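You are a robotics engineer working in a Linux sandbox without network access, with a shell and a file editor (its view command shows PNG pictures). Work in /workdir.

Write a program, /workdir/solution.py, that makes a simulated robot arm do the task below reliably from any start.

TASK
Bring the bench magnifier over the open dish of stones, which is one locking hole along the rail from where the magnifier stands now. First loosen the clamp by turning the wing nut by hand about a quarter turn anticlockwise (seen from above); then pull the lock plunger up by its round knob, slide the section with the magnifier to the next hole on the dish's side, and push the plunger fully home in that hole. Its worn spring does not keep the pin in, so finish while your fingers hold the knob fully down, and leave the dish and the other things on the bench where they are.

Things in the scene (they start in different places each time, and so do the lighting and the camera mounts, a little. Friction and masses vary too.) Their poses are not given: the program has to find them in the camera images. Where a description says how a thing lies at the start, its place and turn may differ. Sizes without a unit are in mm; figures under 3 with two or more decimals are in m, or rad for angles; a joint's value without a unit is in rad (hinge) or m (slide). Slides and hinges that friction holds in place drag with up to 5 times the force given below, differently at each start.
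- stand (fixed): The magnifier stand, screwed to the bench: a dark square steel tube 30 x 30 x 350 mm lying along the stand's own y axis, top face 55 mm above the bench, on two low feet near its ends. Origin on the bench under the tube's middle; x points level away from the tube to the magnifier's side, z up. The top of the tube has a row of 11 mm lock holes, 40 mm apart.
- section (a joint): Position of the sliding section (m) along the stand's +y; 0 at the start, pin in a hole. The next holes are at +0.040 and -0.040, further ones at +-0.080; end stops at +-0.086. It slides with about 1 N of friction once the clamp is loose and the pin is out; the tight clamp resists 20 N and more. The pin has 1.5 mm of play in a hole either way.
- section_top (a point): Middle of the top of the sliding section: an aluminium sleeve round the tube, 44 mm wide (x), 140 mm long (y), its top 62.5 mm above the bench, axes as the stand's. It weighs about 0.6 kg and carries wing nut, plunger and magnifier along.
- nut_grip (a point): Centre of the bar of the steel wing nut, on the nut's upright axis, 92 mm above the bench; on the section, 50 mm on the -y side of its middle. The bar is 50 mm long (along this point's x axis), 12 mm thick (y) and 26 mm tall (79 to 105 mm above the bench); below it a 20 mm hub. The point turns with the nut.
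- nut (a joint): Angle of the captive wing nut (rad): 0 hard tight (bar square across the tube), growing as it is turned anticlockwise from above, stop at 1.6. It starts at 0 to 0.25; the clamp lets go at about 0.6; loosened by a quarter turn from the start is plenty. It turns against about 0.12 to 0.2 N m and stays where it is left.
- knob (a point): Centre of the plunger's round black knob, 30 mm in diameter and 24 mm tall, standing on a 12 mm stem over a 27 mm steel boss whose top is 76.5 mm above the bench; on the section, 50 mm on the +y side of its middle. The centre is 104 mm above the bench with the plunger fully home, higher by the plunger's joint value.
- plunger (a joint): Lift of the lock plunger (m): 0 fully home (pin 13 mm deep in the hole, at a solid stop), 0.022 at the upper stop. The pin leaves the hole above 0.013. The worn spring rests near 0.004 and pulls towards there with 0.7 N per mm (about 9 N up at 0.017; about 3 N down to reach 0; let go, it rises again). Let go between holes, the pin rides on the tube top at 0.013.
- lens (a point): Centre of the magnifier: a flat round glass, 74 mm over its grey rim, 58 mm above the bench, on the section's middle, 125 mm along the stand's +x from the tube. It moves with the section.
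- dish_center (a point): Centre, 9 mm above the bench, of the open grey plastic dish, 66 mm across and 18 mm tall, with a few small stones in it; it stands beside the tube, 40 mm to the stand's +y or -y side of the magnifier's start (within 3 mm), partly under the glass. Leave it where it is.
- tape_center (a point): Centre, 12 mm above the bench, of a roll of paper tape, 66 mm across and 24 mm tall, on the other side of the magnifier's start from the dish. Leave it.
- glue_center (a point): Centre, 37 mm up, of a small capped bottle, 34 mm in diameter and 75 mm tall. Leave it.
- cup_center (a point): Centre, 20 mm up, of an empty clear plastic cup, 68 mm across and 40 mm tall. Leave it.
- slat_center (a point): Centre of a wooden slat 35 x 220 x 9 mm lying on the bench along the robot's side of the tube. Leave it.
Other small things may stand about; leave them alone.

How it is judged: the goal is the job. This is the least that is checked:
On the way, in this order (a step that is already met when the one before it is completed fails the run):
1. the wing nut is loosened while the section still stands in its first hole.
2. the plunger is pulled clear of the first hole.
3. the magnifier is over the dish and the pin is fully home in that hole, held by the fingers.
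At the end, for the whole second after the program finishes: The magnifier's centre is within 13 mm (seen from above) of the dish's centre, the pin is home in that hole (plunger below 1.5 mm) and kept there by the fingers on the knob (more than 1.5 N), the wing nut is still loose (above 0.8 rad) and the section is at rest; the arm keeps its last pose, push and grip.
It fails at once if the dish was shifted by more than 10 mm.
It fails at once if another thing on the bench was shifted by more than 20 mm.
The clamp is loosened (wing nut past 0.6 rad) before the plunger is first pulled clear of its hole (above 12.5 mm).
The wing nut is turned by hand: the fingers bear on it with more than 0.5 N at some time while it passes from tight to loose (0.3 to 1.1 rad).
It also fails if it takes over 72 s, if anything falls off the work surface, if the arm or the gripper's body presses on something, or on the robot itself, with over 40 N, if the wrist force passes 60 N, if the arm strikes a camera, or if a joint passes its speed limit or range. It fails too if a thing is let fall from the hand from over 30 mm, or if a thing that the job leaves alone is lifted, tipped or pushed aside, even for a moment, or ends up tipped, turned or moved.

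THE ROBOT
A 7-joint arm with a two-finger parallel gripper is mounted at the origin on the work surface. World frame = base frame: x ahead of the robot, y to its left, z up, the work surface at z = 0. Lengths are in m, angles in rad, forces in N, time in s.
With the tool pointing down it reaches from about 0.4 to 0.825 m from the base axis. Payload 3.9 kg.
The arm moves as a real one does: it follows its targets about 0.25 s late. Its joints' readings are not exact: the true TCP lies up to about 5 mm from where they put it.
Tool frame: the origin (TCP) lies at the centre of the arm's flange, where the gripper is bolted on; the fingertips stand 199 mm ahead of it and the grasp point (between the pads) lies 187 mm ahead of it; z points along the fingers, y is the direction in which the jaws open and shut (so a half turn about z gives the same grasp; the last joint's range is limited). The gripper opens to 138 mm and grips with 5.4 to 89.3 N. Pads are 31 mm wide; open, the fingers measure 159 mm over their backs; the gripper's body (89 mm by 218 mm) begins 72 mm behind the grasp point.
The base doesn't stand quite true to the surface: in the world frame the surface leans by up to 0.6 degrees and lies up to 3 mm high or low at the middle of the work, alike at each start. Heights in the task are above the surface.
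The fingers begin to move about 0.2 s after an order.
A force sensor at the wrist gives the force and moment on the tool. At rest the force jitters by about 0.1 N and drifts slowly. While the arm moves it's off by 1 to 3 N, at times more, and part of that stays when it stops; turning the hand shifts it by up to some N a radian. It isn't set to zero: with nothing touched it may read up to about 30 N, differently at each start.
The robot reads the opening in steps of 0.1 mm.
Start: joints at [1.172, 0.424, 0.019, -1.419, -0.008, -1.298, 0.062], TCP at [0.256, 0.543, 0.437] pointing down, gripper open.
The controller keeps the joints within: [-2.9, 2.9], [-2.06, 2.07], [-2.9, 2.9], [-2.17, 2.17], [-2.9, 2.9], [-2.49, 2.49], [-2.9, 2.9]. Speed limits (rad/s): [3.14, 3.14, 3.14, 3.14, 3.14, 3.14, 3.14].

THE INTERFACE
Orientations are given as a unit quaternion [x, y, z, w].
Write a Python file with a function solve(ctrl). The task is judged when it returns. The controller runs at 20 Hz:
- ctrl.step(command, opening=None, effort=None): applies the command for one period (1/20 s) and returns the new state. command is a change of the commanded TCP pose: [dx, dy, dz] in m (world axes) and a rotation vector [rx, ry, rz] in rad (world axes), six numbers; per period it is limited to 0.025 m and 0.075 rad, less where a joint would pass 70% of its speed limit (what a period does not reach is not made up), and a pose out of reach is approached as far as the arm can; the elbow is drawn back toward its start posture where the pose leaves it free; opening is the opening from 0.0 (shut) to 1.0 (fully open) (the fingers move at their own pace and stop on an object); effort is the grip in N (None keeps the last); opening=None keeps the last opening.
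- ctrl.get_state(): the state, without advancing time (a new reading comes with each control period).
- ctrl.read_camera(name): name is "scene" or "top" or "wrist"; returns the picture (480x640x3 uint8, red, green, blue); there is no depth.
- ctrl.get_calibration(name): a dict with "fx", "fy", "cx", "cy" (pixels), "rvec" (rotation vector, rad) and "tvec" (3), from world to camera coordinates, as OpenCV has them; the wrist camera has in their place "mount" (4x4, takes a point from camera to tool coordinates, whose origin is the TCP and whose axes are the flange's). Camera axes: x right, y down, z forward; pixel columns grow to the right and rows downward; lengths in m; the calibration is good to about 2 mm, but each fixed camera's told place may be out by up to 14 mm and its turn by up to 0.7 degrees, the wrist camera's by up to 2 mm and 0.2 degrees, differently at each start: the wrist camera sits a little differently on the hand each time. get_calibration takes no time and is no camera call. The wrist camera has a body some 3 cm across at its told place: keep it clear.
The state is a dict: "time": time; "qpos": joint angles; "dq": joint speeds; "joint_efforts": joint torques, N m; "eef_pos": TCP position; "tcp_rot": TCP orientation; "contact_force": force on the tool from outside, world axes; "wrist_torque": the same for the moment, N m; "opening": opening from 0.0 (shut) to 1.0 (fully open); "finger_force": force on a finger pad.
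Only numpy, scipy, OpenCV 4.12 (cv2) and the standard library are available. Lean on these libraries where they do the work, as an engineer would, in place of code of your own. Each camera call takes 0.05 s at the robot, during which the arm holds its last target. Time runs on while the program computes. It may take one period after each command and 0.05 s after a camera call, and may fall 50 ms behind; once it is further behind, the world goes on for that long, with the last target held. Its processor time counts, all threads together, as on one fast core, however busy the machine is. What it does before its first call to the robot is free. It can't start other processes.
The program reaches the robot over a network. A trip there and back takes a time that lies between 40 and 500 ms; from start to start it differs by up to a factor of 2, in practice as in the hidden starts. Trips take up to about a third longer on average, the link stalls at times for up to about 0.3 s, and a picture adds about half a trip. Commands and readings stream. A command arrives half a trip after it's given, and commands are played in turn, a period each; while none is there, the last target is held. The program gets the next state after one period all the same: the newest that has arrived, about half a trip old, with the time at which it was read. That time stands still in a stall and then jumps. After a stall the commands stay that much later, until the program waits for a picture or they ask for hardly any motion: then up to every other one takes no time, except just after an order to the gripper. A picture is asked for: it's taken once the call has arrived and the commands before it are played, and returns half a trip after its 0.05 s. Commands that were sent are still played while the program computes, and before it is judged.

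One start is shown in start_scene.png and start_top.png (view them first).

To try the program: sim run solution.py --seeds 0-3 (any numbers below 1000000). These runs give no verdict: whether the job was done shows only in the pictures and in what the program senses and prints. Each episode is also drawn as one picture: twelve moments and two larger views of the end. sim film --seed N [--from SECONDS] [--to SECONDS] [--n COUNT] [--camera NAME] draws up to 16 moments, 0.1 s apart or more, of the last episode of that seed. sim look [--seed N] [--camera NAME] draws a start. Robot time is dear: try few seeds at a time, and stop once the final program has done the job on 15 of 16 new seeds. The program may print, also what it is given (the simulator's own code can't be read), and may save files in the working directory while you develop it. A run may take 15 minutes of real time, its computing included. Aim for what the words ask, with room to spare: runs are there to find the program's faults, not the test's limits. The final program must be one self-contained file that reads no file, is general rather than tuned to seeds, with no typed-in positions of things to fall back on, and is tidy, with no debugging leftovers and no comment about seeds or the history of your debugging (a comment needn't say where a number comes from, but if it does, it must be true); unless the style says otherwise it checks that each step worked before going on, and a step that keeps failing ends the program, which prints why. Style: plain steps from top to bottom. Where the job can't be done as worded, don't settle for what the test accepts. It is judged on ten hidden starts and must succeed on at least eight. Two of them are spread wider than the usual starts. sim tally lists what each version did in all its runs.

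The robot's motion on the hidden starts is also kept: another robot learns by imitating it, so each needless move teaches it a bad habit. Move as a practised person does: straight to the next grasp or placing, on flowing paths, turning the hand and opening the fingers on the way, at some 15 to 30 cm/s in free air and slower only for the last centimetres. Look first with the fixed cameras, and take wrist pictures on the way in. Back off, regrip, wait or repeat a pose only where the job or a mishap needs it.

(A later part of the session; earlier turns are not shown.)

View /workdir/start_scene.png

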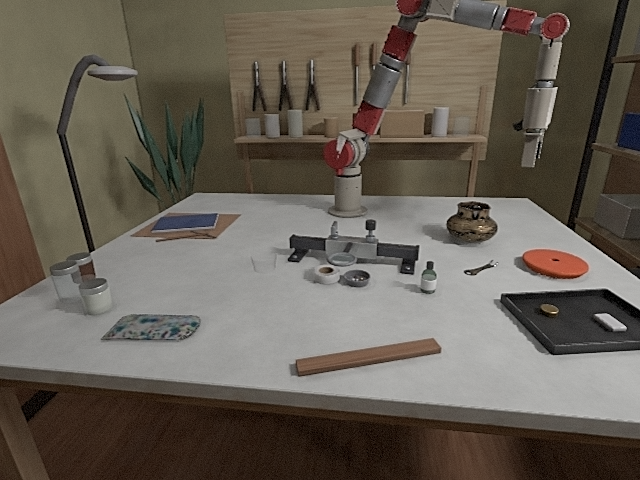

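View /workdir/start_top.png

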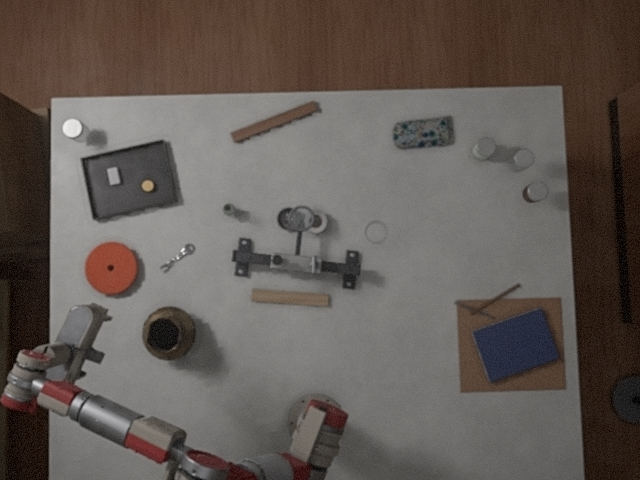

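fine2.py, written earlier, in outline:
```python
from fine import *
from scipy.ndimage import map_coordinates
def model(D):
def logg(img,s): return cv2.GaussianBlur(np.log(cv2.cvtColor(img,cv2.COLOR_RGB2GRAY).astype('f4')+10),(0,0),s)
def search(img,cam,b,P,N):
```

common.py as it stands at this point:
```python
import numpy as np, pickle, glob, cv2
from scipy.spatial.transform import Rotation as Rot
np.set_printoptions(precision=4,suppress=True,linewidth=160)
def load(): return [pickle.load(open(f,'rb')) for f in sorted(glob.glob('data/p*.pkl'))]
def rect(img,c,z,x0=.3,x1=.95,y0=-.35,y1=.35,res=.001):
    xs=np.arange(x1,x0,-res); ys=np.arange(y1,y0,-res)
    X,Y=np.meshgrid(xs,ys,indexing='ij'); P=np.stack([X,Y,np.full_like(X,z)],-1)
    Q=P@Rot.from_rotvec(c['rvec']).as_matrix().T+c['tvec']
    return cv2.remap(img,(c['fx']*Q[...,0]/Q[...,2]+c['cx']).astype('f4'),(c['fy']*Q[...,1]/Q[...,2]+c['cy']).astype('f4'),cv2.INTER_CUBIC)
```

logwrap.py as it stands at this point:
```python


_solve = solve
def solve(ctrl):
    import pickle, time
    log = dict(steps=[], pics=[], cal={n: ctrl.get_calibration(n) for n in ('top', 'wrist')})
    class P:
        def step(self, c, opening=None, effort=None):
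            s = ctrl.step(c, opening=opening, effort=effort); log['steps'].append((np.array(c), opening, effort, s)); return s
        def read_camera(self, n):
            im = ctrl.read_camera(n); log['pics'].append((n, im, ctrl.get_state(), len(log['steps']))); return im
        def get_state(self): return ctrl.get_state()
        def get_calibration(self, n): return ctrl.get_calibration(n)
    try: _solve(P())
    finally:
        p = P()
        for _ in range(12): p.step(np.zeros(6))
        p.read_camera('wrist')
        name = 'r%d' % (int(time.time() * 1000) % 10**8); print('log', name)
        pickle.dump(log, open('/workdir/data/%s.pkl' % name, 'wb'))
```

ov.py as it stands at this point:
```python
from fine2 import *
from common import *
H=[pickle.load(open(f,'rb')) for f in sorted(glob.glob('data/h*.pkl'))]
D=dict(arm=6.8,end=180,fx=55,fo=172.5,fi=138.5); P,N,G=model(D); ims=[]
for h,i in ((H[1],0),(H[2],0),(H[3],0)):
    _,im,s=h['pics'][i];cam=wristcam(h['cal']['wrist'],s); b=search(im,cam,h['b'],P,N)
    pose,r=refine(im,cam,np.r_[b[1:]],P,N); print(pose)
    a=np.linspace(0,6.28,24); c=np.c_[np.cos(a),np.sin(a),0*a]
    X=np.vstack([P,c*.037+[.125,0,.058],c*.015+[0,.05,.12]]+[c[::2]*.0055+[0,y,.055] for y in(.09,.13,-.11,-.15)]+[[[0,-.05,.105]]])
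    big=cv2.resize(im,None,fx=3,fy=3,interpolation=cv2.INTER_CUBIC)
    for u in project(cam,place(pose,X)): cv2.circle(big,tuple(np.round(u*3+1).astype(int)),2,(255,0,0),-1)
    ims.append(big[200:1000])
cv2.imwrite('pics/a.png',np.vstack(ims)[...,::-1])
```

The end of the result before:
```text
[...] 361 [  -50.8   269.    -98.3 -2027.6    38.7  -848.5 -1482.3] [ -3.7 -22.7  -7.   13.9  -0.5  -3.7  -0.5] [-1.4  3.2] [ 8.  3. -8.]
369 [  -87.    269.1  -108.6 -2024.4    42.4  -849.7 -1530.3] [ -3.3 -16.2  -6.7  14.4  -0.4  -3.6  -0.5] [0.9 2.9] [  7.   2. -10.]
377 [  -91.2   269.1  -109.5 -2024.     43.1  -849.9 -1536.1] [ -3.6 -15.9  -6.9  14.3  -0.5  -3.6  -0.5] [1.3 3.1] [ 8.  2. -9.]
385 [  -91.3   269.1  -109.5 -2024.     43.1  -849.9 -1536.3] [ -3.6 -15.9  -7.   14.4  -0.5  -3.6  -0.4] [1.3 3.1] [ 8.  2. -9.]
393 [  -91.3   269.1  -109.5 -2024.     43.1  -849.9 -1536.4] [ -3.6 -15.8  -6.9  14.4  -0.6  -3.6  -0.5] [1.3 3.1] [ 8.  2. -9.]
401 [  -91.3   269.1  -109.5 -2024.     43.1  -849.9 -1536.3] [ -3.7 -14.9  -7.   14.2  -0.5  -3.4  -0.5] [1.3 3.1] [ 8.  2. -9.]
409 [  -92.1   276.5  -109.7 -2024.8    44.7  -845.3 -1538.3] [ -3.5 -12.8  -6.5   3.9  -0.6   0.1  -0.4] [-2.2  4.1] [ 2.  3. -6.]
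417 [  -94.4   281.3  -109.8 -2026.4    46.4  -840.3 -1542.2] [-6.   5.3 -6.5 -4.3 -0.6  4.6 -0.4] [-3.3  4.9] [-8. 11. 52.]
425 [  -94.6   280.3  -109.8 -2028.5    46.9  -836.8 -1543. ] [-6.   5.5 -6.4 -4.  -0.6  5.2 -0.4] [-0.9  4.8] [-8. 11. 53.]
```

```bash
cd /workdir; cat > hole.py <<'E'
from fine2 import *
from common import *
def tube_patch(im,cam,pose):
    res=.00025; xs=np.arange(-52,53)*res; ys=.06+np.arange(360)*res
    X,Y=np.meshgrid(xs,ys,indexing='ij')
    return sample(im.astype('f4'),project(cam,place(pose,np.stack([X,Y,X*0+.055],-1)))),xs,ys
def meas(im,cam,pose):
    p,xs,ys=tube_patch(im,cam,pose); res=.00025
    a=np.arange(-32,33)*res; r=np.hypot(*np.meshgrid(a,a)); disc=(r<.0055)&(r>.003); ring=(r>=.0055)&(r<.008)
    k=(disc/disc.sum()-ring/ring.sum()).astype('f4')
    c=np.linalg.norm(cv2.filter2D(p,-1,k),axis=2)
    w=c[36:69,96:145]+c[36:69,256:305]
    i,j=np.unravel_index(w.argmax(),w.shape); hole=ys[96+j]
    g=cv2.GaussianBlur(p.mean(2)[20:85].mean(0)[None],(0,0),1.5)[0]; d=-np.gradient(g)[:75]; e=ys[d.argmax()]
    j1=c[36:69,96:145].max(0).argmax(); j2=c[36:69,256:305].max(0).argmax()
    return p,np.array([xs[36+i]*1e3,hole*1e3,e*1e3,(e-hole+.02)*1e3,w.max(),np.median(w),(j2-j1)/4,d.max()])
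if __name__=='__main__':
    out=[]
    for n,pose in(('r16913745',[0.57716949,-0.00552682,0.0018186,-0.38784081]),('r16908306',[0.41275895,-0.12396658,0.00063824,-0.19383871])):
        L=pickle.load(open('data/%s.pkl'%n,'rb')); pose=np.array(pose)
        for i,(_,im,s,k) in enumerate(L['pics'][3:]):
            cam=wristcam(L['cal']['wrist'],s); g=s['eef_pos']+Rot.from_quat(s['tcp_rot']).apply([0,0,.187]); gl=Rot.from_euler('z',-pose[3]).apply(g-pose[:3])
            po=pose.copy()
            if i>=2: po[:3]=place(pose,np.array([0,-.036,0]))
            p,r=meas(im,cam,po); print(r,gl*1e3); out.append(p)
    cv2.imwrite('pics/a.png',cv2.resize(np.clip(np.vstack(out)*1.8,0,255).astype('u1'),None,fx=1.5,fy=1.5)[...,::-1])
E
python3 hole.py
```

View /workdir/pics/a.png

```text
[ 3.     87.     66.     -1.     16.7368  2.9055  0.5    17.9162] [  0.1265  49.6906 107.2174]
[ 2.75   86.75   66.     -0.75   17.568   3.033   0.5    17.1248] [  2.2409  49.3639 114.9501]
[ 3.25   84.     69.      5.     13.9353  2.1525  0.     17.8112] [  2.262   16.1399 117.1957]
[ 3.25   84.     68.25    4.25   14.4867  1.9052  0.     15.421 ] [  2.3588  15.7953 113.2534]
[ 1.     89.25   68.25   -1.     19.7962  4.0211  0.25   31.3986] [ -0.9227  49.5465 107.4866]
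[ 1.     89.25   68.25   -1.     18.498   3.7603  0.25   30.2981] [  0.7998  49.4667 117.5599]
[ 1.5    85.     70.      5.     17.8362  3.6054  0.25   28.9018] [  0.9546  15.0354 119.591 ]
[ 1.5    85.     69.      4.     17.3404  3.3844  0.25   28.9593] [  1.0726  14.1235 113.3693]
```

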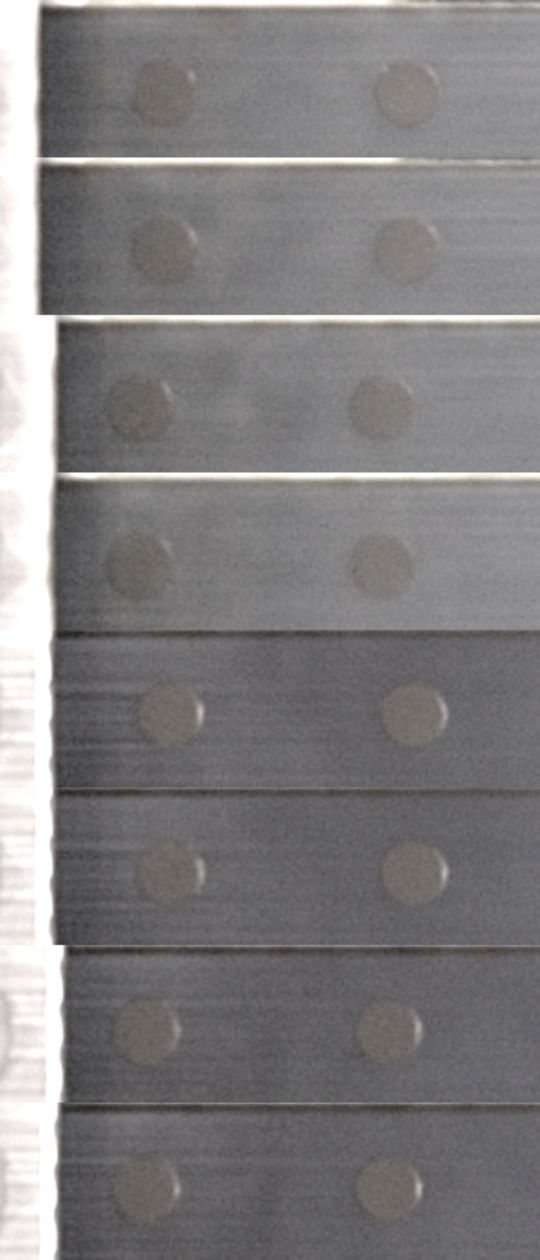

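```bash
cd /workdir; cat > solution.py <<'E'
"""Move the bench magnifier one lock hole along its rail, to stand over the dish.

Loosen the wing nut, lift the plunger by its knob, slide the section, and hold the
plunger home in the next hole. Lengths are in m unless marked mm, angles in rad.
A stand pose is (x, y, z, yaw) of the stand's origin in the world.
"""
import cv2
import numpy as np
from scipy.optimize import least_squares
from scipy.spatial.transform import Rotation

# The robot
PERIOD = 0.05
START_TCP = np.array([0.256, 0.543, 0.437])  # the controller's first target
START_YAW = 1.130
GRASP_DEPTH = 0.187
FULL_OPENING = 0.138
TURN_RATE = 1.1
FORCE_LIMIT = 45.0
UP = np.array([0.0, 0.0, 1.0])

# The stand, in its own frame
LOOK_POINT = np.array([0.0, 0.0, 0.21])
NUT_GRIP = np.array([0.0, -0.05, 0.094])
KNOB_GRIP = np.array([0.0, 0.05, 0.106])
NUT_THICKNESS = 0.012
NUT_LOOSE = 1.53  # just short of the nut's stop
KNOB_DIAMETER = 0.030
HOLE_PITCH = 0.040
PIN_TO_SLEEVE_END = 0.020
CLEAR_LIFT = 0.011  # from the plunger's rest; the pin leaves the hole after 9 mm
HOME_DROP = 0.004  # from the plunger's rest down to its stop


class StepFailed(Exception):
    """A step did not work, and the job cannot go on."""


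# ---------------------------------------------------------------- cameras

class View:
    """One picture and the camera's pose when it was taken."""

    def __init__(self, ctrl, name):
        self.image = ctrl.read_camera(name).astype(np.float32)
        self.grey = cv2.cvtColor(self.image, cv2.COLOR_RGB2GRAY)
        self.state = ctrl.get_state()
        cal = ctrl.get_calibration(name)
        self.focal = np.array([cal["fx"], cal["fy"]])
        self.centre = np.array([cal["cx"], cal["cy"]])
        if name == "wrist":
            tool = np.eye(4)
            tool[:3, :3] = Rotation.from_quat(self.state["tcp_rot"]).as_matrix()
            tool[:3, 3] = self.state["eef_pos"]
            to_camera = np.linalg.inv(tool @ cal["mount"])
            self.rot, self.shift = to_camera[:3, :3], to_camera[:3, 3]
        else:
            self.rot = Rotation.from_rotvec(cal["rvec"]).as_matrix()
            self.shift = np.asarray(cal["tvec"])

    def project(self, points):
        p = points @ self.rot.T + self.shift
        return self.focal * p[..., :2] / p[..., 2:] + self.centre

    def log_grey(self, blur):
        return cv2.GaussianBlur(np.log(self.grey + 10), (0, 0), blur)


def sample(image, pixels):
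    """The image's values at a 2-D array of pixel positions."""
    return cv2.remap(image, pixels.astype(np.float32), None, cv2.INTER_LINEAR,
                     borderMode=cv2.BORDER_REPLICATE)


def in_picture(pixels):
    return ((pixels > 4) & (pixels < [635, 475])).all(axis=-1)


def to_world(pose, points):
    return Rotation.from_euler("z", pose[3]).as_matrix().dot(
        np.reshape(points, (-1, 3)).T).T.reshape(np.shape(points)) + pose[:3]


def level_grid(xs, ys, z):
    x, y = np.meshgrid(xs, ys, indexing="ij")
    return np.stack([x, y, np.full_like(x, z)], axis=-1)


# ---------------------------------------------------------------- seeing

MAP_STEP = 0.004
TEMPLATE_HALF = 50


def stand_template(yaw):
    """The stand's dark parts (tube, feet, lens arm, knob) seen from above."""
    ticks = np.arange(-TEMPLATE_HALF, TEMPLATE_HALF + 1) * MAP_STEP
    local = to_world(np.array([0, 0, 0, -yaw]), level_grid(ticks, ticks, 0))[..., :2]

    def box(centre, half):
        return np.clip((half - abs(local - centre)) / MAP_STEP + 0.5, 0, 1).prod(axis=-1)

    parts = [box((0.055, 0), (0.033, 0.006)), box((0, 0.05), (0.013, 0.013))]
    for side in (1, -1):
        parts.append(box((0, side * 0.1225), (0.015, 0.0525)))
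        parts.append(box((0, side * 0.153), (0.055, 0.017)))
    dark = np.max(parts, axis=0)
    around = box((0, 0), (0.08, 0.195))
    return (around * dark.sum() / around.sum() - dark).astype(np.float32)


def find_stand(view, templates):
    """Rough stand pose from the top camera, and the match's correlation."""
    xs, ys = np.arange(0.1, 1.05, MAP_STEP), np.arange(-0.6, 0.6, MAP_STEP)
    bench = sample(view.log_grey(0.7), view.project(level_grid(xs, ys, 0.04)))
    matches = []
    for yaw, template in templates:
        _, score, _, (j, i) = cv2.minMaxLoc(cv2.matchTemplate(bench, template, cv2.TM_CCOEFF_NORMED))
        matches.append((score, xs[i + TEMPLATE_HALF], ys[j + TEMPLATE_HALF], 0.0, yaw))
    score, *pose = max(matches)
    return np.array(pose), score


def stand_edges():
    """Points on the stand's outline, each with the direction from dark to light.

    Feet, end caps, lens arm and the rounding of the tube were measured in wrist pictures.
    """
    lines = []  # from (mm), to (mm), number of points, direction
    for s in (1, -1):
        lines += [
            ((-14.2, s * 84, 54.5), (-14.2, s * 126, 54.5), 8, (-1, 0, 0)),  # tube, near side
            ((14.5, s * 80, 26), (14.5, s * 122, 26), 8, (1, 0, 0)),  # tube, far side
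            ((3, s * 69.6, 62.5), (12, s * 69.6, 62.5), 5, (0, -s, 0)),  # sleeve's end
            ((30, s * 6.8, 58), (80, s * 6.8, 58), 8, (0, s, 0)),  # lens arm
            ((-10, s * 180, 56), (10, s * 180, 56), 6, (0, s, 0)),  # end cap
            ((55, s * 142, 8), (55, s * 166, 8), 6, (1, 0, 0)),  # foot's tip
            ((32, s * 172.5, 8), (50, s * 172.5, 8), 5, (0, s, 0)),  # foot, outer side
            ((32, s * 138.5, 0), (50, s * 138.5, 0), 5, (0, -s, 0)),  # foot, inner side
        ]
    points = np.vstack([np.linspace(a, b, n) for a, b, n, _ in lines]) / 1000
    normals = np.vstack([np.tile(d, (n, 1)) for _, _, n, d in lines]).astype(float)
    return points, normals


def fit_stand(view, rough):
    """Stand pose from a wrist picture, and the share of its outline that fits."""
    points, normals = stand_edges()

    # Search round the rough pose for the best dark-to-light contrast across the outline.
    light = view.log_grey(2)
    ticks = np.arange(-0.051, 0.052, 0.003)
    shifts = level_grid(ticks, ticks, 0).reshape(-1, 1, 3)
    trials = []
    for turn in np.radians(np.arange(-4.5, 4.6, 1.5)):
        pose = rough + [0, 0, 0, turn]
        outside, inside = (sample(light, view.project(to_world(pose, points + d * normals) + shifts))
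                           for d in (0.003, -0.003))
        score = np.clip(outside - inside, -0.5, 0.5).mean(axis=1)
        trials.append((score.max(), *(pose + np.append(shifts[score.argmax()], 0))))
    pose = np.array(max(trials)[1:])

    # Snap each point to the edge beside it and fit the pose to those edges.
    grey = cv2.GaussianBlur(view.grey, (0, 0), 0.8)
    for reach in (7, 3):
        pixels = view.project(to_world(pose, points))
        across = view.project(to_world(pose, points + 0.001 * normals)) - pixels
        across /= np.linalg.norm(across, axis=1, keepdims=True)
        steps = np.arange(-reach, reach + 0.1, 0.25)
        line = pixels[:, None] + steps[:, None] * across[:, None]
        rise = sample(grey, line + across[:, None]) - sample(grey, line - across[:, None])
        offset = steps[rise.argmax(axis=1)]
        seen = (rise.max(axis=1) > 8) & (abs(offset) < reach) & in_picture(pixels)
        if seen.mean() < 0.3:
            return pose, 0.0
        edges = pixels + offset[:, None] * across
        fit = least_squares(
            lambda p: ((view.project(to_world(p, points)) - edges) * across).sum(axis=1)[seen],
            pose, loss="soft_l1", f_scale=0.5, x_scale=0.001)
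        pose = fit.x
    return pose, np.sum(abs(fit.fun) < 1.5) / len(points)


def dish_evidence(view, pose):
    """Log brightness of the -y thing over the +y thing: the dish is darker than the tape."""
    angle, radius = np.meshgrid(np.radians(np.arange(10, 171, 5)), [0.023, 0.026, 0.029])
    light = view.log_grey(0.7)
    level = {}
    for side in (1, -1):
        half_ring = np.stack([0.125 + radius * np.cos(angle),
                              side * (HOLE_PITCH + radius * np.sin(angle)),
                              np.full_like(angle, 0.02)], axis=-1)
        pixels = view.project(to_world(pose, half_ring))
        if in_picture(pixels).mean() < 0.25:
            return 0.0
        level[side] = np.median(sample(light, pixels)[in_picture(pixels)])
    return level[-1] - level[1]


def nut_angle(view, pose):
    """The turn along which the streaks on top of the wing nut's bar run straightest."""
    top = to_world(pose, np.array([0.0, NUT_GRIP[1], 0.103]))
    bar = level_grid(np.linspace(-0.018, 0.018, 37), np.linspace(-0.007, 0.007, 29), 0)
    angles = np.arange(-0.04, 0.31, 0.01)
    sharpness = []
    for angle in angles:
        patch = sample(view.grey, view.project(to_world(np.append(top, pose[3] + angle), bar)))
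        sharpness.append(np.square(np.diff(patch.mean(axis=0))).sum())
    return float(np.clip(angles[np.argmax(sharpness)], 0.0, 0.25))


def way_to_hole(view, pose, hole_y, knob_y):
    """How far along the stand's y the pin is short of its hole, or None if that isn't clear.

    The pin is hidden, so this compares the sleeve's +y end with the next hole beyond it.
    """
    step = 0.00025
    xs = np.arange(-56, 57) * step

    def tube_top(y, half):
        ys = y + np.arange(-half, half + 1) * step
        return ys, sample(view.image, view.project(to_world(pose, level_grid(xs, ys, 0.055))))

    ys, patch = tube_top(hole_y + HOLE_PITCH, 56)
    radius = np.hypot(*np.meshgrid(xs[24:-24], xs[24:-24]))
    inner, outer = (radius > 0.003) & (radius < 0.0055), (radius >= 0.0055) & (radius < 0.008)
    kernel = (inner / inner.sum() - outer / outer.sum()).astype(np.float32)
    contrast = np.linalg.norm(cv2.filter2D(patch, -1, kernel), axis=2)[32:-32, 32:-32]
    _, peak, _, (j, _) = cv2.minMaxLoc(contrast)
    next_hole = ys[32 + j]

    ys, patch = tube_top(knob_y + PIN_TO_SLEEVE_END + next_hole - hole_y - HOLE_PITCH, 24)
    profile = cv2.GaussianBlur(patch[24:-24].mean(axis=2), (0, 0), 1.5).mean(axis=0)
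    darkening = -np.gradient(profile)
    if peak < 1.5 * np.median(contrast) or darkening.max() < 2:
        return None
    return (next_hole - HOLE_PITCH) - (ys[darkening.argmax()] - PIN_TO_SLEEVE_END)


# ---------------------------------------------------------------- moving

class Arm:
    """Moves the grasp point with the hand pointing down.

    `target` and `yaw` are what was ordered. Under load the arm stays millimetres short
    of them, so steps in contact are judged by `position`, which is measured.
    """

    def __init__(self, ctrl):
        self.ctrl = ctrl
        self.target = START_TCP - GRASP_DEPTH * UP
        self.yaw = START_YAW
        self.zero_force()

    @property
    def state(self):
        return self.ctrl.get_state()

    @property
    def position(self):
        state = self.state
        return state["eef_pos"] + Rotation.from_quat(state["tcp_rot"]).apply(GRASP_DEPTH * UP)

    @property
    def yaw_lag(self):
        x_axis = Rotation.from_quat(self.state["tcp_rot"]).as_matrix()[:, 0]
        return np.angle(np.exp(1j * self.yaw) / complex(x_axis[0], x_axis[1]))

    @property
    def gap(self):
        return self.state["opening"] * FULL_OPENING

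    @property
    def force(self):
        return self.state["contact_force"] - self.force_at_rest

    def zero_force(self):
        self.force_at_rest = np.array(self.state["contact_force"])

    def step(self, move=(0.0, 0.0, 0.0), turn=0.0, **fingers):
        self.ctrl.step(np.r_[move, 0.0, 0.0, turn], **fingers)
        self.target = self.target + move
        self.yaw += turn
        if np.linalg.norm(self.force) > FORCE_LIMIT:
            self.ctrl.step(np.r_[0.004 * self.force / np.linalg.norm(self.force), 0.0, 0.0, 0.0])
            raise StepFailed("the hand met too much resistance")

    def glide(self, goal, speed, yaw=None, via=None, ramp=0.4, gap=None):
        """Go to `goal` with soft ends, curving toward `via`, turning and setting the fingers."""
        start, turn = self.target, 0.0 if yaw is None else yaw - self.yaw
        via = (start + goal) / 2 if via is None else via
        t = np.linspace(0, 1, 60)[:, None]
        curve = (1 - t) ** 2 * start + 2 * t * (1 - t) * via + t ** 2 * goal
        length = np.r_[0, np.cumsum(np.linalg.norm(np.diff(curve, axis=0), axis=1))]
        periods = int(max(length[-1] / speed, abs(turn) / TURN_RATE) / PERIOD) + 1
        pace = np.convolve(np.ones(periods), np.hanning(round(ramp / PERIOD) + 2)[1:-1])
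        pace /= pace.sum()
        fingers = {} if gap is None else {"opening": gap / FULL_OPENING}
        for share, done in zip(pace, np.cumsum(pace)):
            point = np.array([np.interp(done * length[-1], length, axis) for axis in curve.T])
            self.step(point - self.target, share * turn, **fingers)
            fingers = {}

    def wait_until(self, condition, timeout):
        for _ in range(round(timeout / PERIOD)):
            if condition():
                return True
            self.step()
        return condition()

    def arrive(self, within):
        if not self.wait_until(lambda: np.linalg.norm(self.position - self.target) < within, 3.0):
            raise StepFailed("the arm did not reach its target")

    def grip(self, width, effort):
        """Close the fingers; true if they hold something of this width."""
        self.step(opening=0.0, effort=effort)
        return self.wait_until(
            lambda: self.state["finger_force"] > 0.7 * effort and abs(self.gap - width) < 0.004, 2.5)

    def release(self, gap):
        self.step(opening=gap / FULL_OPENING)
        if not self.wait_until(lambda: self.state["finger_force"] < 1.0, 2.5):
            raise StepFailed("the fingers did not let go")


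# ---------------------------------------------------------------- the steps

def spot_stand(ctrl, templates):
    """Find the stand roughly with the top camera."""
    for _ in range(3):
        view = View(ctrl, "top")
        pose, score = find_stand(view, templates)
        if score > 0.3:
            return pose, view
    raise StepFailed("the top camera does not show the stand")


def look_at_stand(arm, pose):
    """Bring the open hand over the stand and measure it with the wrist camera."""
    for _ in range(3):
        arm.glide(to_world(pose, LOOK_POINT), 0.28, yaw=pose[3], ramp=0.6, gap=FULL_OPENING)
        arm.arrive(0.006)
        view = View(arm.ctrl, "wrist")
        fitted, share = fit_stand(view, pose)
        if share > 0.5 and abs(fitted[2]) < 0.015:
            return fitted, view
        if share > 0.25:
            pose = fitted * [1, 1, 0, 1]
    raise StepFailed("the wrist camera does not show the stand clearly")


def choose_side(evidence):
    """+1 if the dish is on the stand's +y side, else -1."""
    if abs(evidence) < 0.15:
        raise StepFailed("the dish cannot be told from the tape")
    return 1 if evidence > 0 else -1


def take_nut(arm, pose, angle):
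    """Come down on the wing nut's bar and grip it across its thickness."""
    nut = to_world(pose, NUT_GRIP)
    arm.glide(nut, 0.17, yaw=pose[3] + angle, via=nut + 0.09 * UP, ramp=0.6, gap=0.05)
    for _ in range(2):
        arm.arrive(0.012)
        if arm.grip(NUT_THICKNESS, 45.0):
            return
        arm.release(0.05)
    raise StepFailed("the fingers did not get hold of the wing nut")


def loosen_nut(arm, pose):
    """Turn the nut anticlockwise until its bar lies along the tube, and let go."""
    arm.glide(arm.target, 0.1, yaw=pose[3] + NUT_LOOSE, ramp=0.3)
    if not arm.wait_until(lambda: abs(arm.yaw_lag) < 0.15, 2.5):
        raise StepFailed("the wing nut would not turn")
    if abs(arm.gap - NUT_THICKNESS) > 0.004:
        raise StepFailed("the wing nut slipped in the fingers")
    arm.release(0.064)


def take_knob(arm, pose):
    """Pass the open fingers along the tube, from the nut to the knob, and grip it."""
    arm.glide(to_world(pose, KNOB_GRIP), 0.17, yaw=pose[3] + np.pi / 2)
    for _ in range(2):
        arm.arrive(0.012)
        arm.zero_force()
        if arm.grip(KNOB_DIAMETER, 35.0):
            return
        arm.release(0.064)
    raise StepFailed("the fingers did not get hold of the knob")


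def lift_pin(arm, rest, lift):
    """Pull the knob up until the pin is clear; `rest` is the height it was gripped at."""
    for _ in range(3):
        arm.glide(np.r_[arm.position[:2], rest + lift], 0.05, ramp=0.25)
        if arm.wait_until(lambda: arm.position[2] > rest + CLEAR_LIFT, 1.2):
            return
        lift += 0.003
    raise StepFailed("the plunger would not come up")


def slide_to_hole(arm, pose, side):
    """Slide the section one hole along, with a look at the holes for the last millimetres."""
    rail = to_world(pose, np.array([0.0, 1.0, 0.0])) - pose[:3]
    hole_y = KNOB_GRIP[1] + side * HOLE_PITCH

    def knob_y():
        return (arm.position - pose[:3]) @ rail

    goal_y = knob_y() + side * HOLE_PITCH
    arm.glide(arm.target + side * (HOLE_PITCH + 0.004) * rail, 0.07)
    arm.wait_until(lambda: side * (goal_y - knob_y()) < 0.008, 1.2)
    for _ in range(5):
        view = View(arm.ctrl, "wrist")
        way = way_to_hole(view, pose, hole_y, knob_y())
        print('way', way, goal_y - knob_y())
        if way is not None:
            goal_y = knob_y() + way
        if abs(goal_y - knob_y()) < 0.0006:
            return
        arm.glide(arm.target + (goal_y - knob_y()) * rail, 0.03, ramp=0.15)
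        if arm.wait_until(lambda: abs(goal_y - knob_y()) < 0.0008, 1.0):
            return
    raise StepFailed("the section would not slide to the next hole")


def push_pin(arm, rest):
    """Press the knob down onto something solid; true if that is the stop in the hole.

    The target never leads the hand by much, which bounds the force however late the readings are.
    """
    for _ in range(round(8.0 / PERIOD)):
        if arm.force[2] > 9.0:
            break
        floor = max(arm.position[2] - 0.007, rest - HOME_DROP - 0.009)
        arm.step(np.clip(floor - arm.target[2], -0.025 * PERIOD, 0.0) * UP)
    else:
        raise StepFailed("the plunger met no stop")
    return arm.position[2] < rest - HOME_DROP + 0.001


def solve(ctrl):
    templates = [(yaw, stand_template(yaw)) for yaw in np.radians(np.arange(-90, 91, 3))]
    arm = Arm(ctrl)
    try:
        rough, top_view = spot_stand(ctrl, templates)
        pose, wrist_view = look_at_stand(arm, rough)
        side = choose_side(dish_evidence(top_view, rough) + dish_evidence(wrist_view, pose))
        print(rough.round(4), pose.round(4), dish_evidence(top_view, rough), dish_evidence(wrist_view, pose), nut_angle(wrist_view, pose))
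        ctrl.note = dict(pose=pose, side=side)

        take_nut(arm, pose, nut_angle(wrist_view, pose))
        loosen_nut(arm, pose)

        take_knob(arm, pose)
        rest = arm.position[2]
        lift_pin(arm, rest, 0.020)
        slide_to_hole(arm, pose, side)
        print(push_pin(arm, rest), arm.position[2] - rest)
    except StepFailed as failure:
        print("Stopped:", failure)
E
cat > logwrap.py <<'E'


_solve = solve
def solve(ctrl):
    import pickle, time
    log = dict(steps=[], pics=[])
    class P:
        note = None
        def step(self, c, opening=None, effort=None):
            s = ctrl.step(c, opening=opening, effort=effort); log['steps'].append((np.array(c), opening, effort, s)); return s
        def read_camera(self, n):
            im = ctrl.read_camera(n); log['pics'].append((n, im, ctrl.get_state(), len(log['steps']))); return im
        def get_state(self): return ctrl.get_state()
        def get_calibration(self, n): return ctrl.get_calibration(n)
    p = P()
    try: _solve(p)
    finally:
        log['end'] = len(log['steps']); log['note'] = p.note
        log['cal'] = {n: ctrl.get_calibration(n) for n in ('top', 'wrist')}
        for _ in range(30): p.step(np.zeros(6))
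        p.read_camera('wrist')
        if WALLS:
            y = p.note['pose'][3]; r = np.array([-np.sin(y), np.cos(y), 0, 0, 0, 0]) * p.note['side']
            for d, n in ((.001, 7), (-.001, 22)):
                for _ in range(n): p.step(r * d)
                for _ in range(16): p.step(np.zeros(6))
                p.read_camera('wrist')
        name = 'r%d' % (int(time.time() * 1000) % 10**8); print('log', name)
        pickle.dump(log, open('/workdir/data/%s.pkl' % name, 'wb'))
E
cat > off.py <<'E'
from common import *
import solution as S, time
class C:
    def __init__(s,im,st,cal): s.im,s.st,s.cal=im,st,cal
    def read_camera(s,n): return s.im
    def get_state(s): return s.st
    def get_calibration(s,n): return s.cal[n]
def view(L,i): n,im,st,_=L['pics'][i]; return S.View(C(im,st,L['cal']),n)
if __name__=='__main__':
    T=[(y,S.stand_template(y)) for y in np.radians(np.arange(-90,91,3))]
    for d in load():
        v=S.View(C(d['top'],d['state'],d['cal']),'top'); p,s=S.find_stand(v,T); print(p,round(s,2),S.dish_evidence(v,p))
    for f in sorted(glob.glob('data/h*.pkl')):
        h=pickle.load(open(f,'rb'))
        for _,im,st in h['pics']:
            v=S.View(C(im,st,h['cal']),'wrist'); p,s=S.fit_stand(v,np.array([h['b'][1],h['b'][2],0,h['b'][3]])); print(p,round(s,2),round(S.dish_evidence(v,p),2),round(S.nut_angle(v,p),2))
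    for f in ('r16913745','r16908306'):
        L=pickle.load(open('data/%s.pkl'%f,'rb')); r,_=S.find_stand(view(L,0),T); p,s=S.fit_stand(view(L,1),r); print(p,s,S.nut_angle(view(L,1),p),S.way_to_hole(view(L,4),p,.05,.05),S.way_to_hole(view(L,5),p,.01,.016))
E
python3 off.py
```

```text
[ 0.584  -0.008   0.     -0.4189] 0.71 -0.7221341
[0.504  0.028  0.     0.3142] 0.53 -0.76333094
[ 0.424  -0.124   0.     -0.2094] 0.74 -0.6428952
[ 0.544  -0.1     0.     -0.3142] 0.69 -0.6792021
[ 0.488   0.008   0.     -0.2094] 0.68 -0.7996092
[ 0.44    0.128   0.     -0.4189] 0.66 0.89294004
[ 0.516  -0.02    0.     -0.2094] 0.61 0.64850044
[ 0.484   0.072   0.     -0.6283] 0.71 -0.81274414
[ 0.5191 -0.0121  0.0032 -0.2044] 0.9 1.05 0.15
[ 0.5171 -0.0116  0.0039 -0.2011] 0.93 1.05 0.15
[ 0.5174 -0.0114  0.0035 -0.2012] 0.7 1.04 0.16
[ 0.579  -0.0067  0.0025 -0.3917] 0.92 -0.79 0.11
[ 0.5772 -0.0054  0.0029 -0.3875] 0.84 -0.77 0.12
[ 0.579  -0.0058  0.0042 -0.4006] 0.49 -0.73 0.13
[0.5211 0.0102 0.0018 0.2989] 0.78 -0.59 0.18
[0.5186 0.0087 0.0025 0.2968] 0.86 -0.64 0.19
[0.5192 0.0097 0.0025 0.2985] 0.78 -0.56 0.18
[ 0.415  -0.1235  0.0012 -0.1933] 0.75 -0.61 0.24
[ 0.4115 -0.1233  0.0017 -0.1926] 0.75 -0.58 0.24
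[ 0.412  -0.1236  0.0023 -0.1921] 0.6 -0.61 0.24
[ 0.5771 -0.0055  0.0021 -0.3877] 0.8725490196078431 0.11000000000000001 None None
[ 0.4121 -0.1239  0.0008 -0.1922] 0.7647058823529411 0.23000000000000007 None None
```

```bash
cd /workdir; sed -i 's/^    if peak < 1.5/    print(peak, np.median(contrast), darkening.max(), next_hole, _)\n&/' solution.py; python3 off.py | tail -6
```

```text
20.64918327331543 2.3677158 -0.034669876 0.09425 0
21.021684646606445 1.0625945 0.2523346 0.056 0
[ 0.5771 -0.0055  0.0021 -0.3877] 0.8725490196078431 0.11000000000000001 None None
12.872328758239746 1.8528779 0.13628578 0.09575 0
11.500964164733887 1.8708118 0.058597565 0.056 0
[ 0.4121 -0.1239  0.0008 -0.1922] 0.7647058823529411 0.23000000000000007 None None
```

```bash
cd /workdir; python3 - <<'E'
s=open('solution.py').read()
a=s.index('def way_to_hole'); b=s.index('# ---------------------------------------------------------------- moving')
s=s[:a]+'''def way_to_hole(view, pose, knob_y, expected):
    """How far along the stand's y the pin is from its hole, or None if that isn't clear.

    The pin is hidden, so this compares the sleeve's +y end with the next hole beyond it.
    `expected` is the answer that the arm's readings give.
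    """
    step = 0.00025

    def tube_top(y, half_width, half_length):
        xs = np.arange(-half_width, half_width + 1) * step
        ys = y + np.arange(-half_length, half_length + 1) * step
        return ys, sample(view.image, view.project(to_world(pose, level_grid(xs, ys, 0.055))))

    # The sleeve ends where light aluminium gives way to the dark tube.
    ys, patch = tube_top(knob_y + PIN_TO_SLEEVE_END, 28, 36)
    darkening = -np.gradient(cv2.GaussianBlur(patch.mean(axis=2), (0, 0), 1.5).mean(axis=0))
    pin_y = ys[darkening.argmax()] - PIN_TO_SLEEVE_END

    # A hole is a faint disc. Each row of the kernel sums to zero, to ignore the tube's grain.
    ticks = np.arange(-30, 31) * step
    radius = np.hypot(*np.meshgrid(ticks, ticks))
    inner, outer = (radius > 0.003) & (radius < 0.0055), (radius >= 0.0055) & (radius < 0.0076)
    kernel = (inner - outer * (inner.sum(axis=1) / outer.sum(axis=1))[:, None]) / inner.sum()
    ys, patch = tube_top(pin_y + expected + HOLE_PITCH, 52, 48)
    tube = np.median(patch, axis=(0, 1))
    response = cv2.filter2D(np.clip(patch - tube, -20, 20), -1, kernel.astype(np.float32))
    contrast = np.linalg.norm(response, axis=2)[30:-30, 30:-30]
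    _, peak, _, (j, _) = cv2.minMaxLoc(contrast)
    print('hole', round(peak,1), round(np.median(contrast),1), round(darkening.max(),1), j, _, round(pin_y-knob_y,4))
    if darkening.max() < 2 or peak < 2 or j in (0, contrast.shape[1] - 1):
        return None
    return ys[30 + j] - HOLE_PITCH - pin_y


'''+s[b:]
s=s.replace("way_to_hole(view, pose, hole_y, knob_y())","way_to_hole(view, pose, knob_y(), goal_y - knob_y())").replace("    hole_y = KNOB_GRIP[1] + side * HOLE_PITCH\n","")
open('solution.py','w').write(s)
E
sed -i 's/p,.05,.05)/p,.05,0)/; s/p,.01,.016)/p,.016,-.006)/' off.py; python3 off.py | tail -6
(cat solution.py logwrap.py; echo 'WALLS=True') > dev.py; sim run dev.py --seeds 1,5,7
```

```text
hole 10.4 1.5 17.1 19 34 -0.0038
hole 8.4 1.3 17.7 17 34 -0.003
[ 0.5771 -0.0055  0.0021 -0.3877] 0.8725490196078431 0.11000000000000001 0.0002499999999999933 -0.006250000000000002
hole 7.1 1.8 29.8 21 30 -0.0015
hole 9.3 2.4 29.2 21 31 -0.0017
[ 0.4121 -0.1239  0.0008 -0.1922] 0.7647058823529411 0.23000000000000007 0.0007499999999999937 -0.005250000000000001
seed 1: ran (21.02 s, 0.18 s of it while the program computed)
  peaks (forces smoothed over 0.04 s; joint_speed as a share of its limit): {'wrist_N': 40.47, 'joint_speed': 0.31}
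  printed:
    [0.504  0.028  0.     0.3142] [0.5198 0.0103 0.0024 0.3018] -0.76333094 -0.58465433 0.18000000000000002
    hole 12.8 3.3 11.4 26 19 -0.0053
    way -0.0019191576715120034 -0.003919157671512005
    False 0.006427428082349418
    log r17386637
seed 5: ran (22.88 s, 0.34 s of it while the program computed)
  peaks (forces smoothed over 0.04 s; joint_speed as a share of its limit): {'wrist_N': 41.72, 'joint_speed': 0.32}
  printed:
    [ 0.44    0.128   0.     -0.4189] [ 0.4419  0.132   0.0009 -0.4359] 0.89294004 1.1898079 0.23000000000000007
    hole 15.5 1.9 23.0 28 27 0.0003
    way 0.003367652516646155 0.000867652516646153
    False 0.007642592792296482
    log r17389085
seed 7: ran (28.52 s, 0.35 s of it while the program computed)
  peaks (forces smoothed over 0.04 s; joint_speed as a share of its limit): {'wrist_N': 52.26, 'joint_speed': 0.31}
  printed:
    [ 0.484   0.072   0.     -0.6283] [ 0.4783  0.0813  0.0028 -0.6512] -0.81274414 -0.832664 0.14000000000000004
    hole 7.5 1.9 15.3 15 27 -0.0013
    way 0.001500139050164856 0.0022501390501648575
    hole 7.7 1.7 15.8 21 29 -0.0012
    way 0.003208766910102804 0.002458766910102804
    hole 7.8 1.8 11.2 17 29 -0.0013
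    way 0.003117078803986942 0.003367078803986941
    hole 6.6 1.6 11.8 18 28 -0.0012
    way 0.003114252548796926 0.0031142525487969277
    hole 7.6 2.1 13.0 20 29 -0.0015
    way 0.0017258610357926592 0.0012258610357926553
    False 0.006775710715080846
    log r17401508
seed 1 drawn, picture: /workdir/pics/film_17_1.png
seed 5 drawn, picture: /workdir/pics/film_17_5.png
seed 7 drawn, picture: /workdir/pics/film_17_7.png
3 run
```

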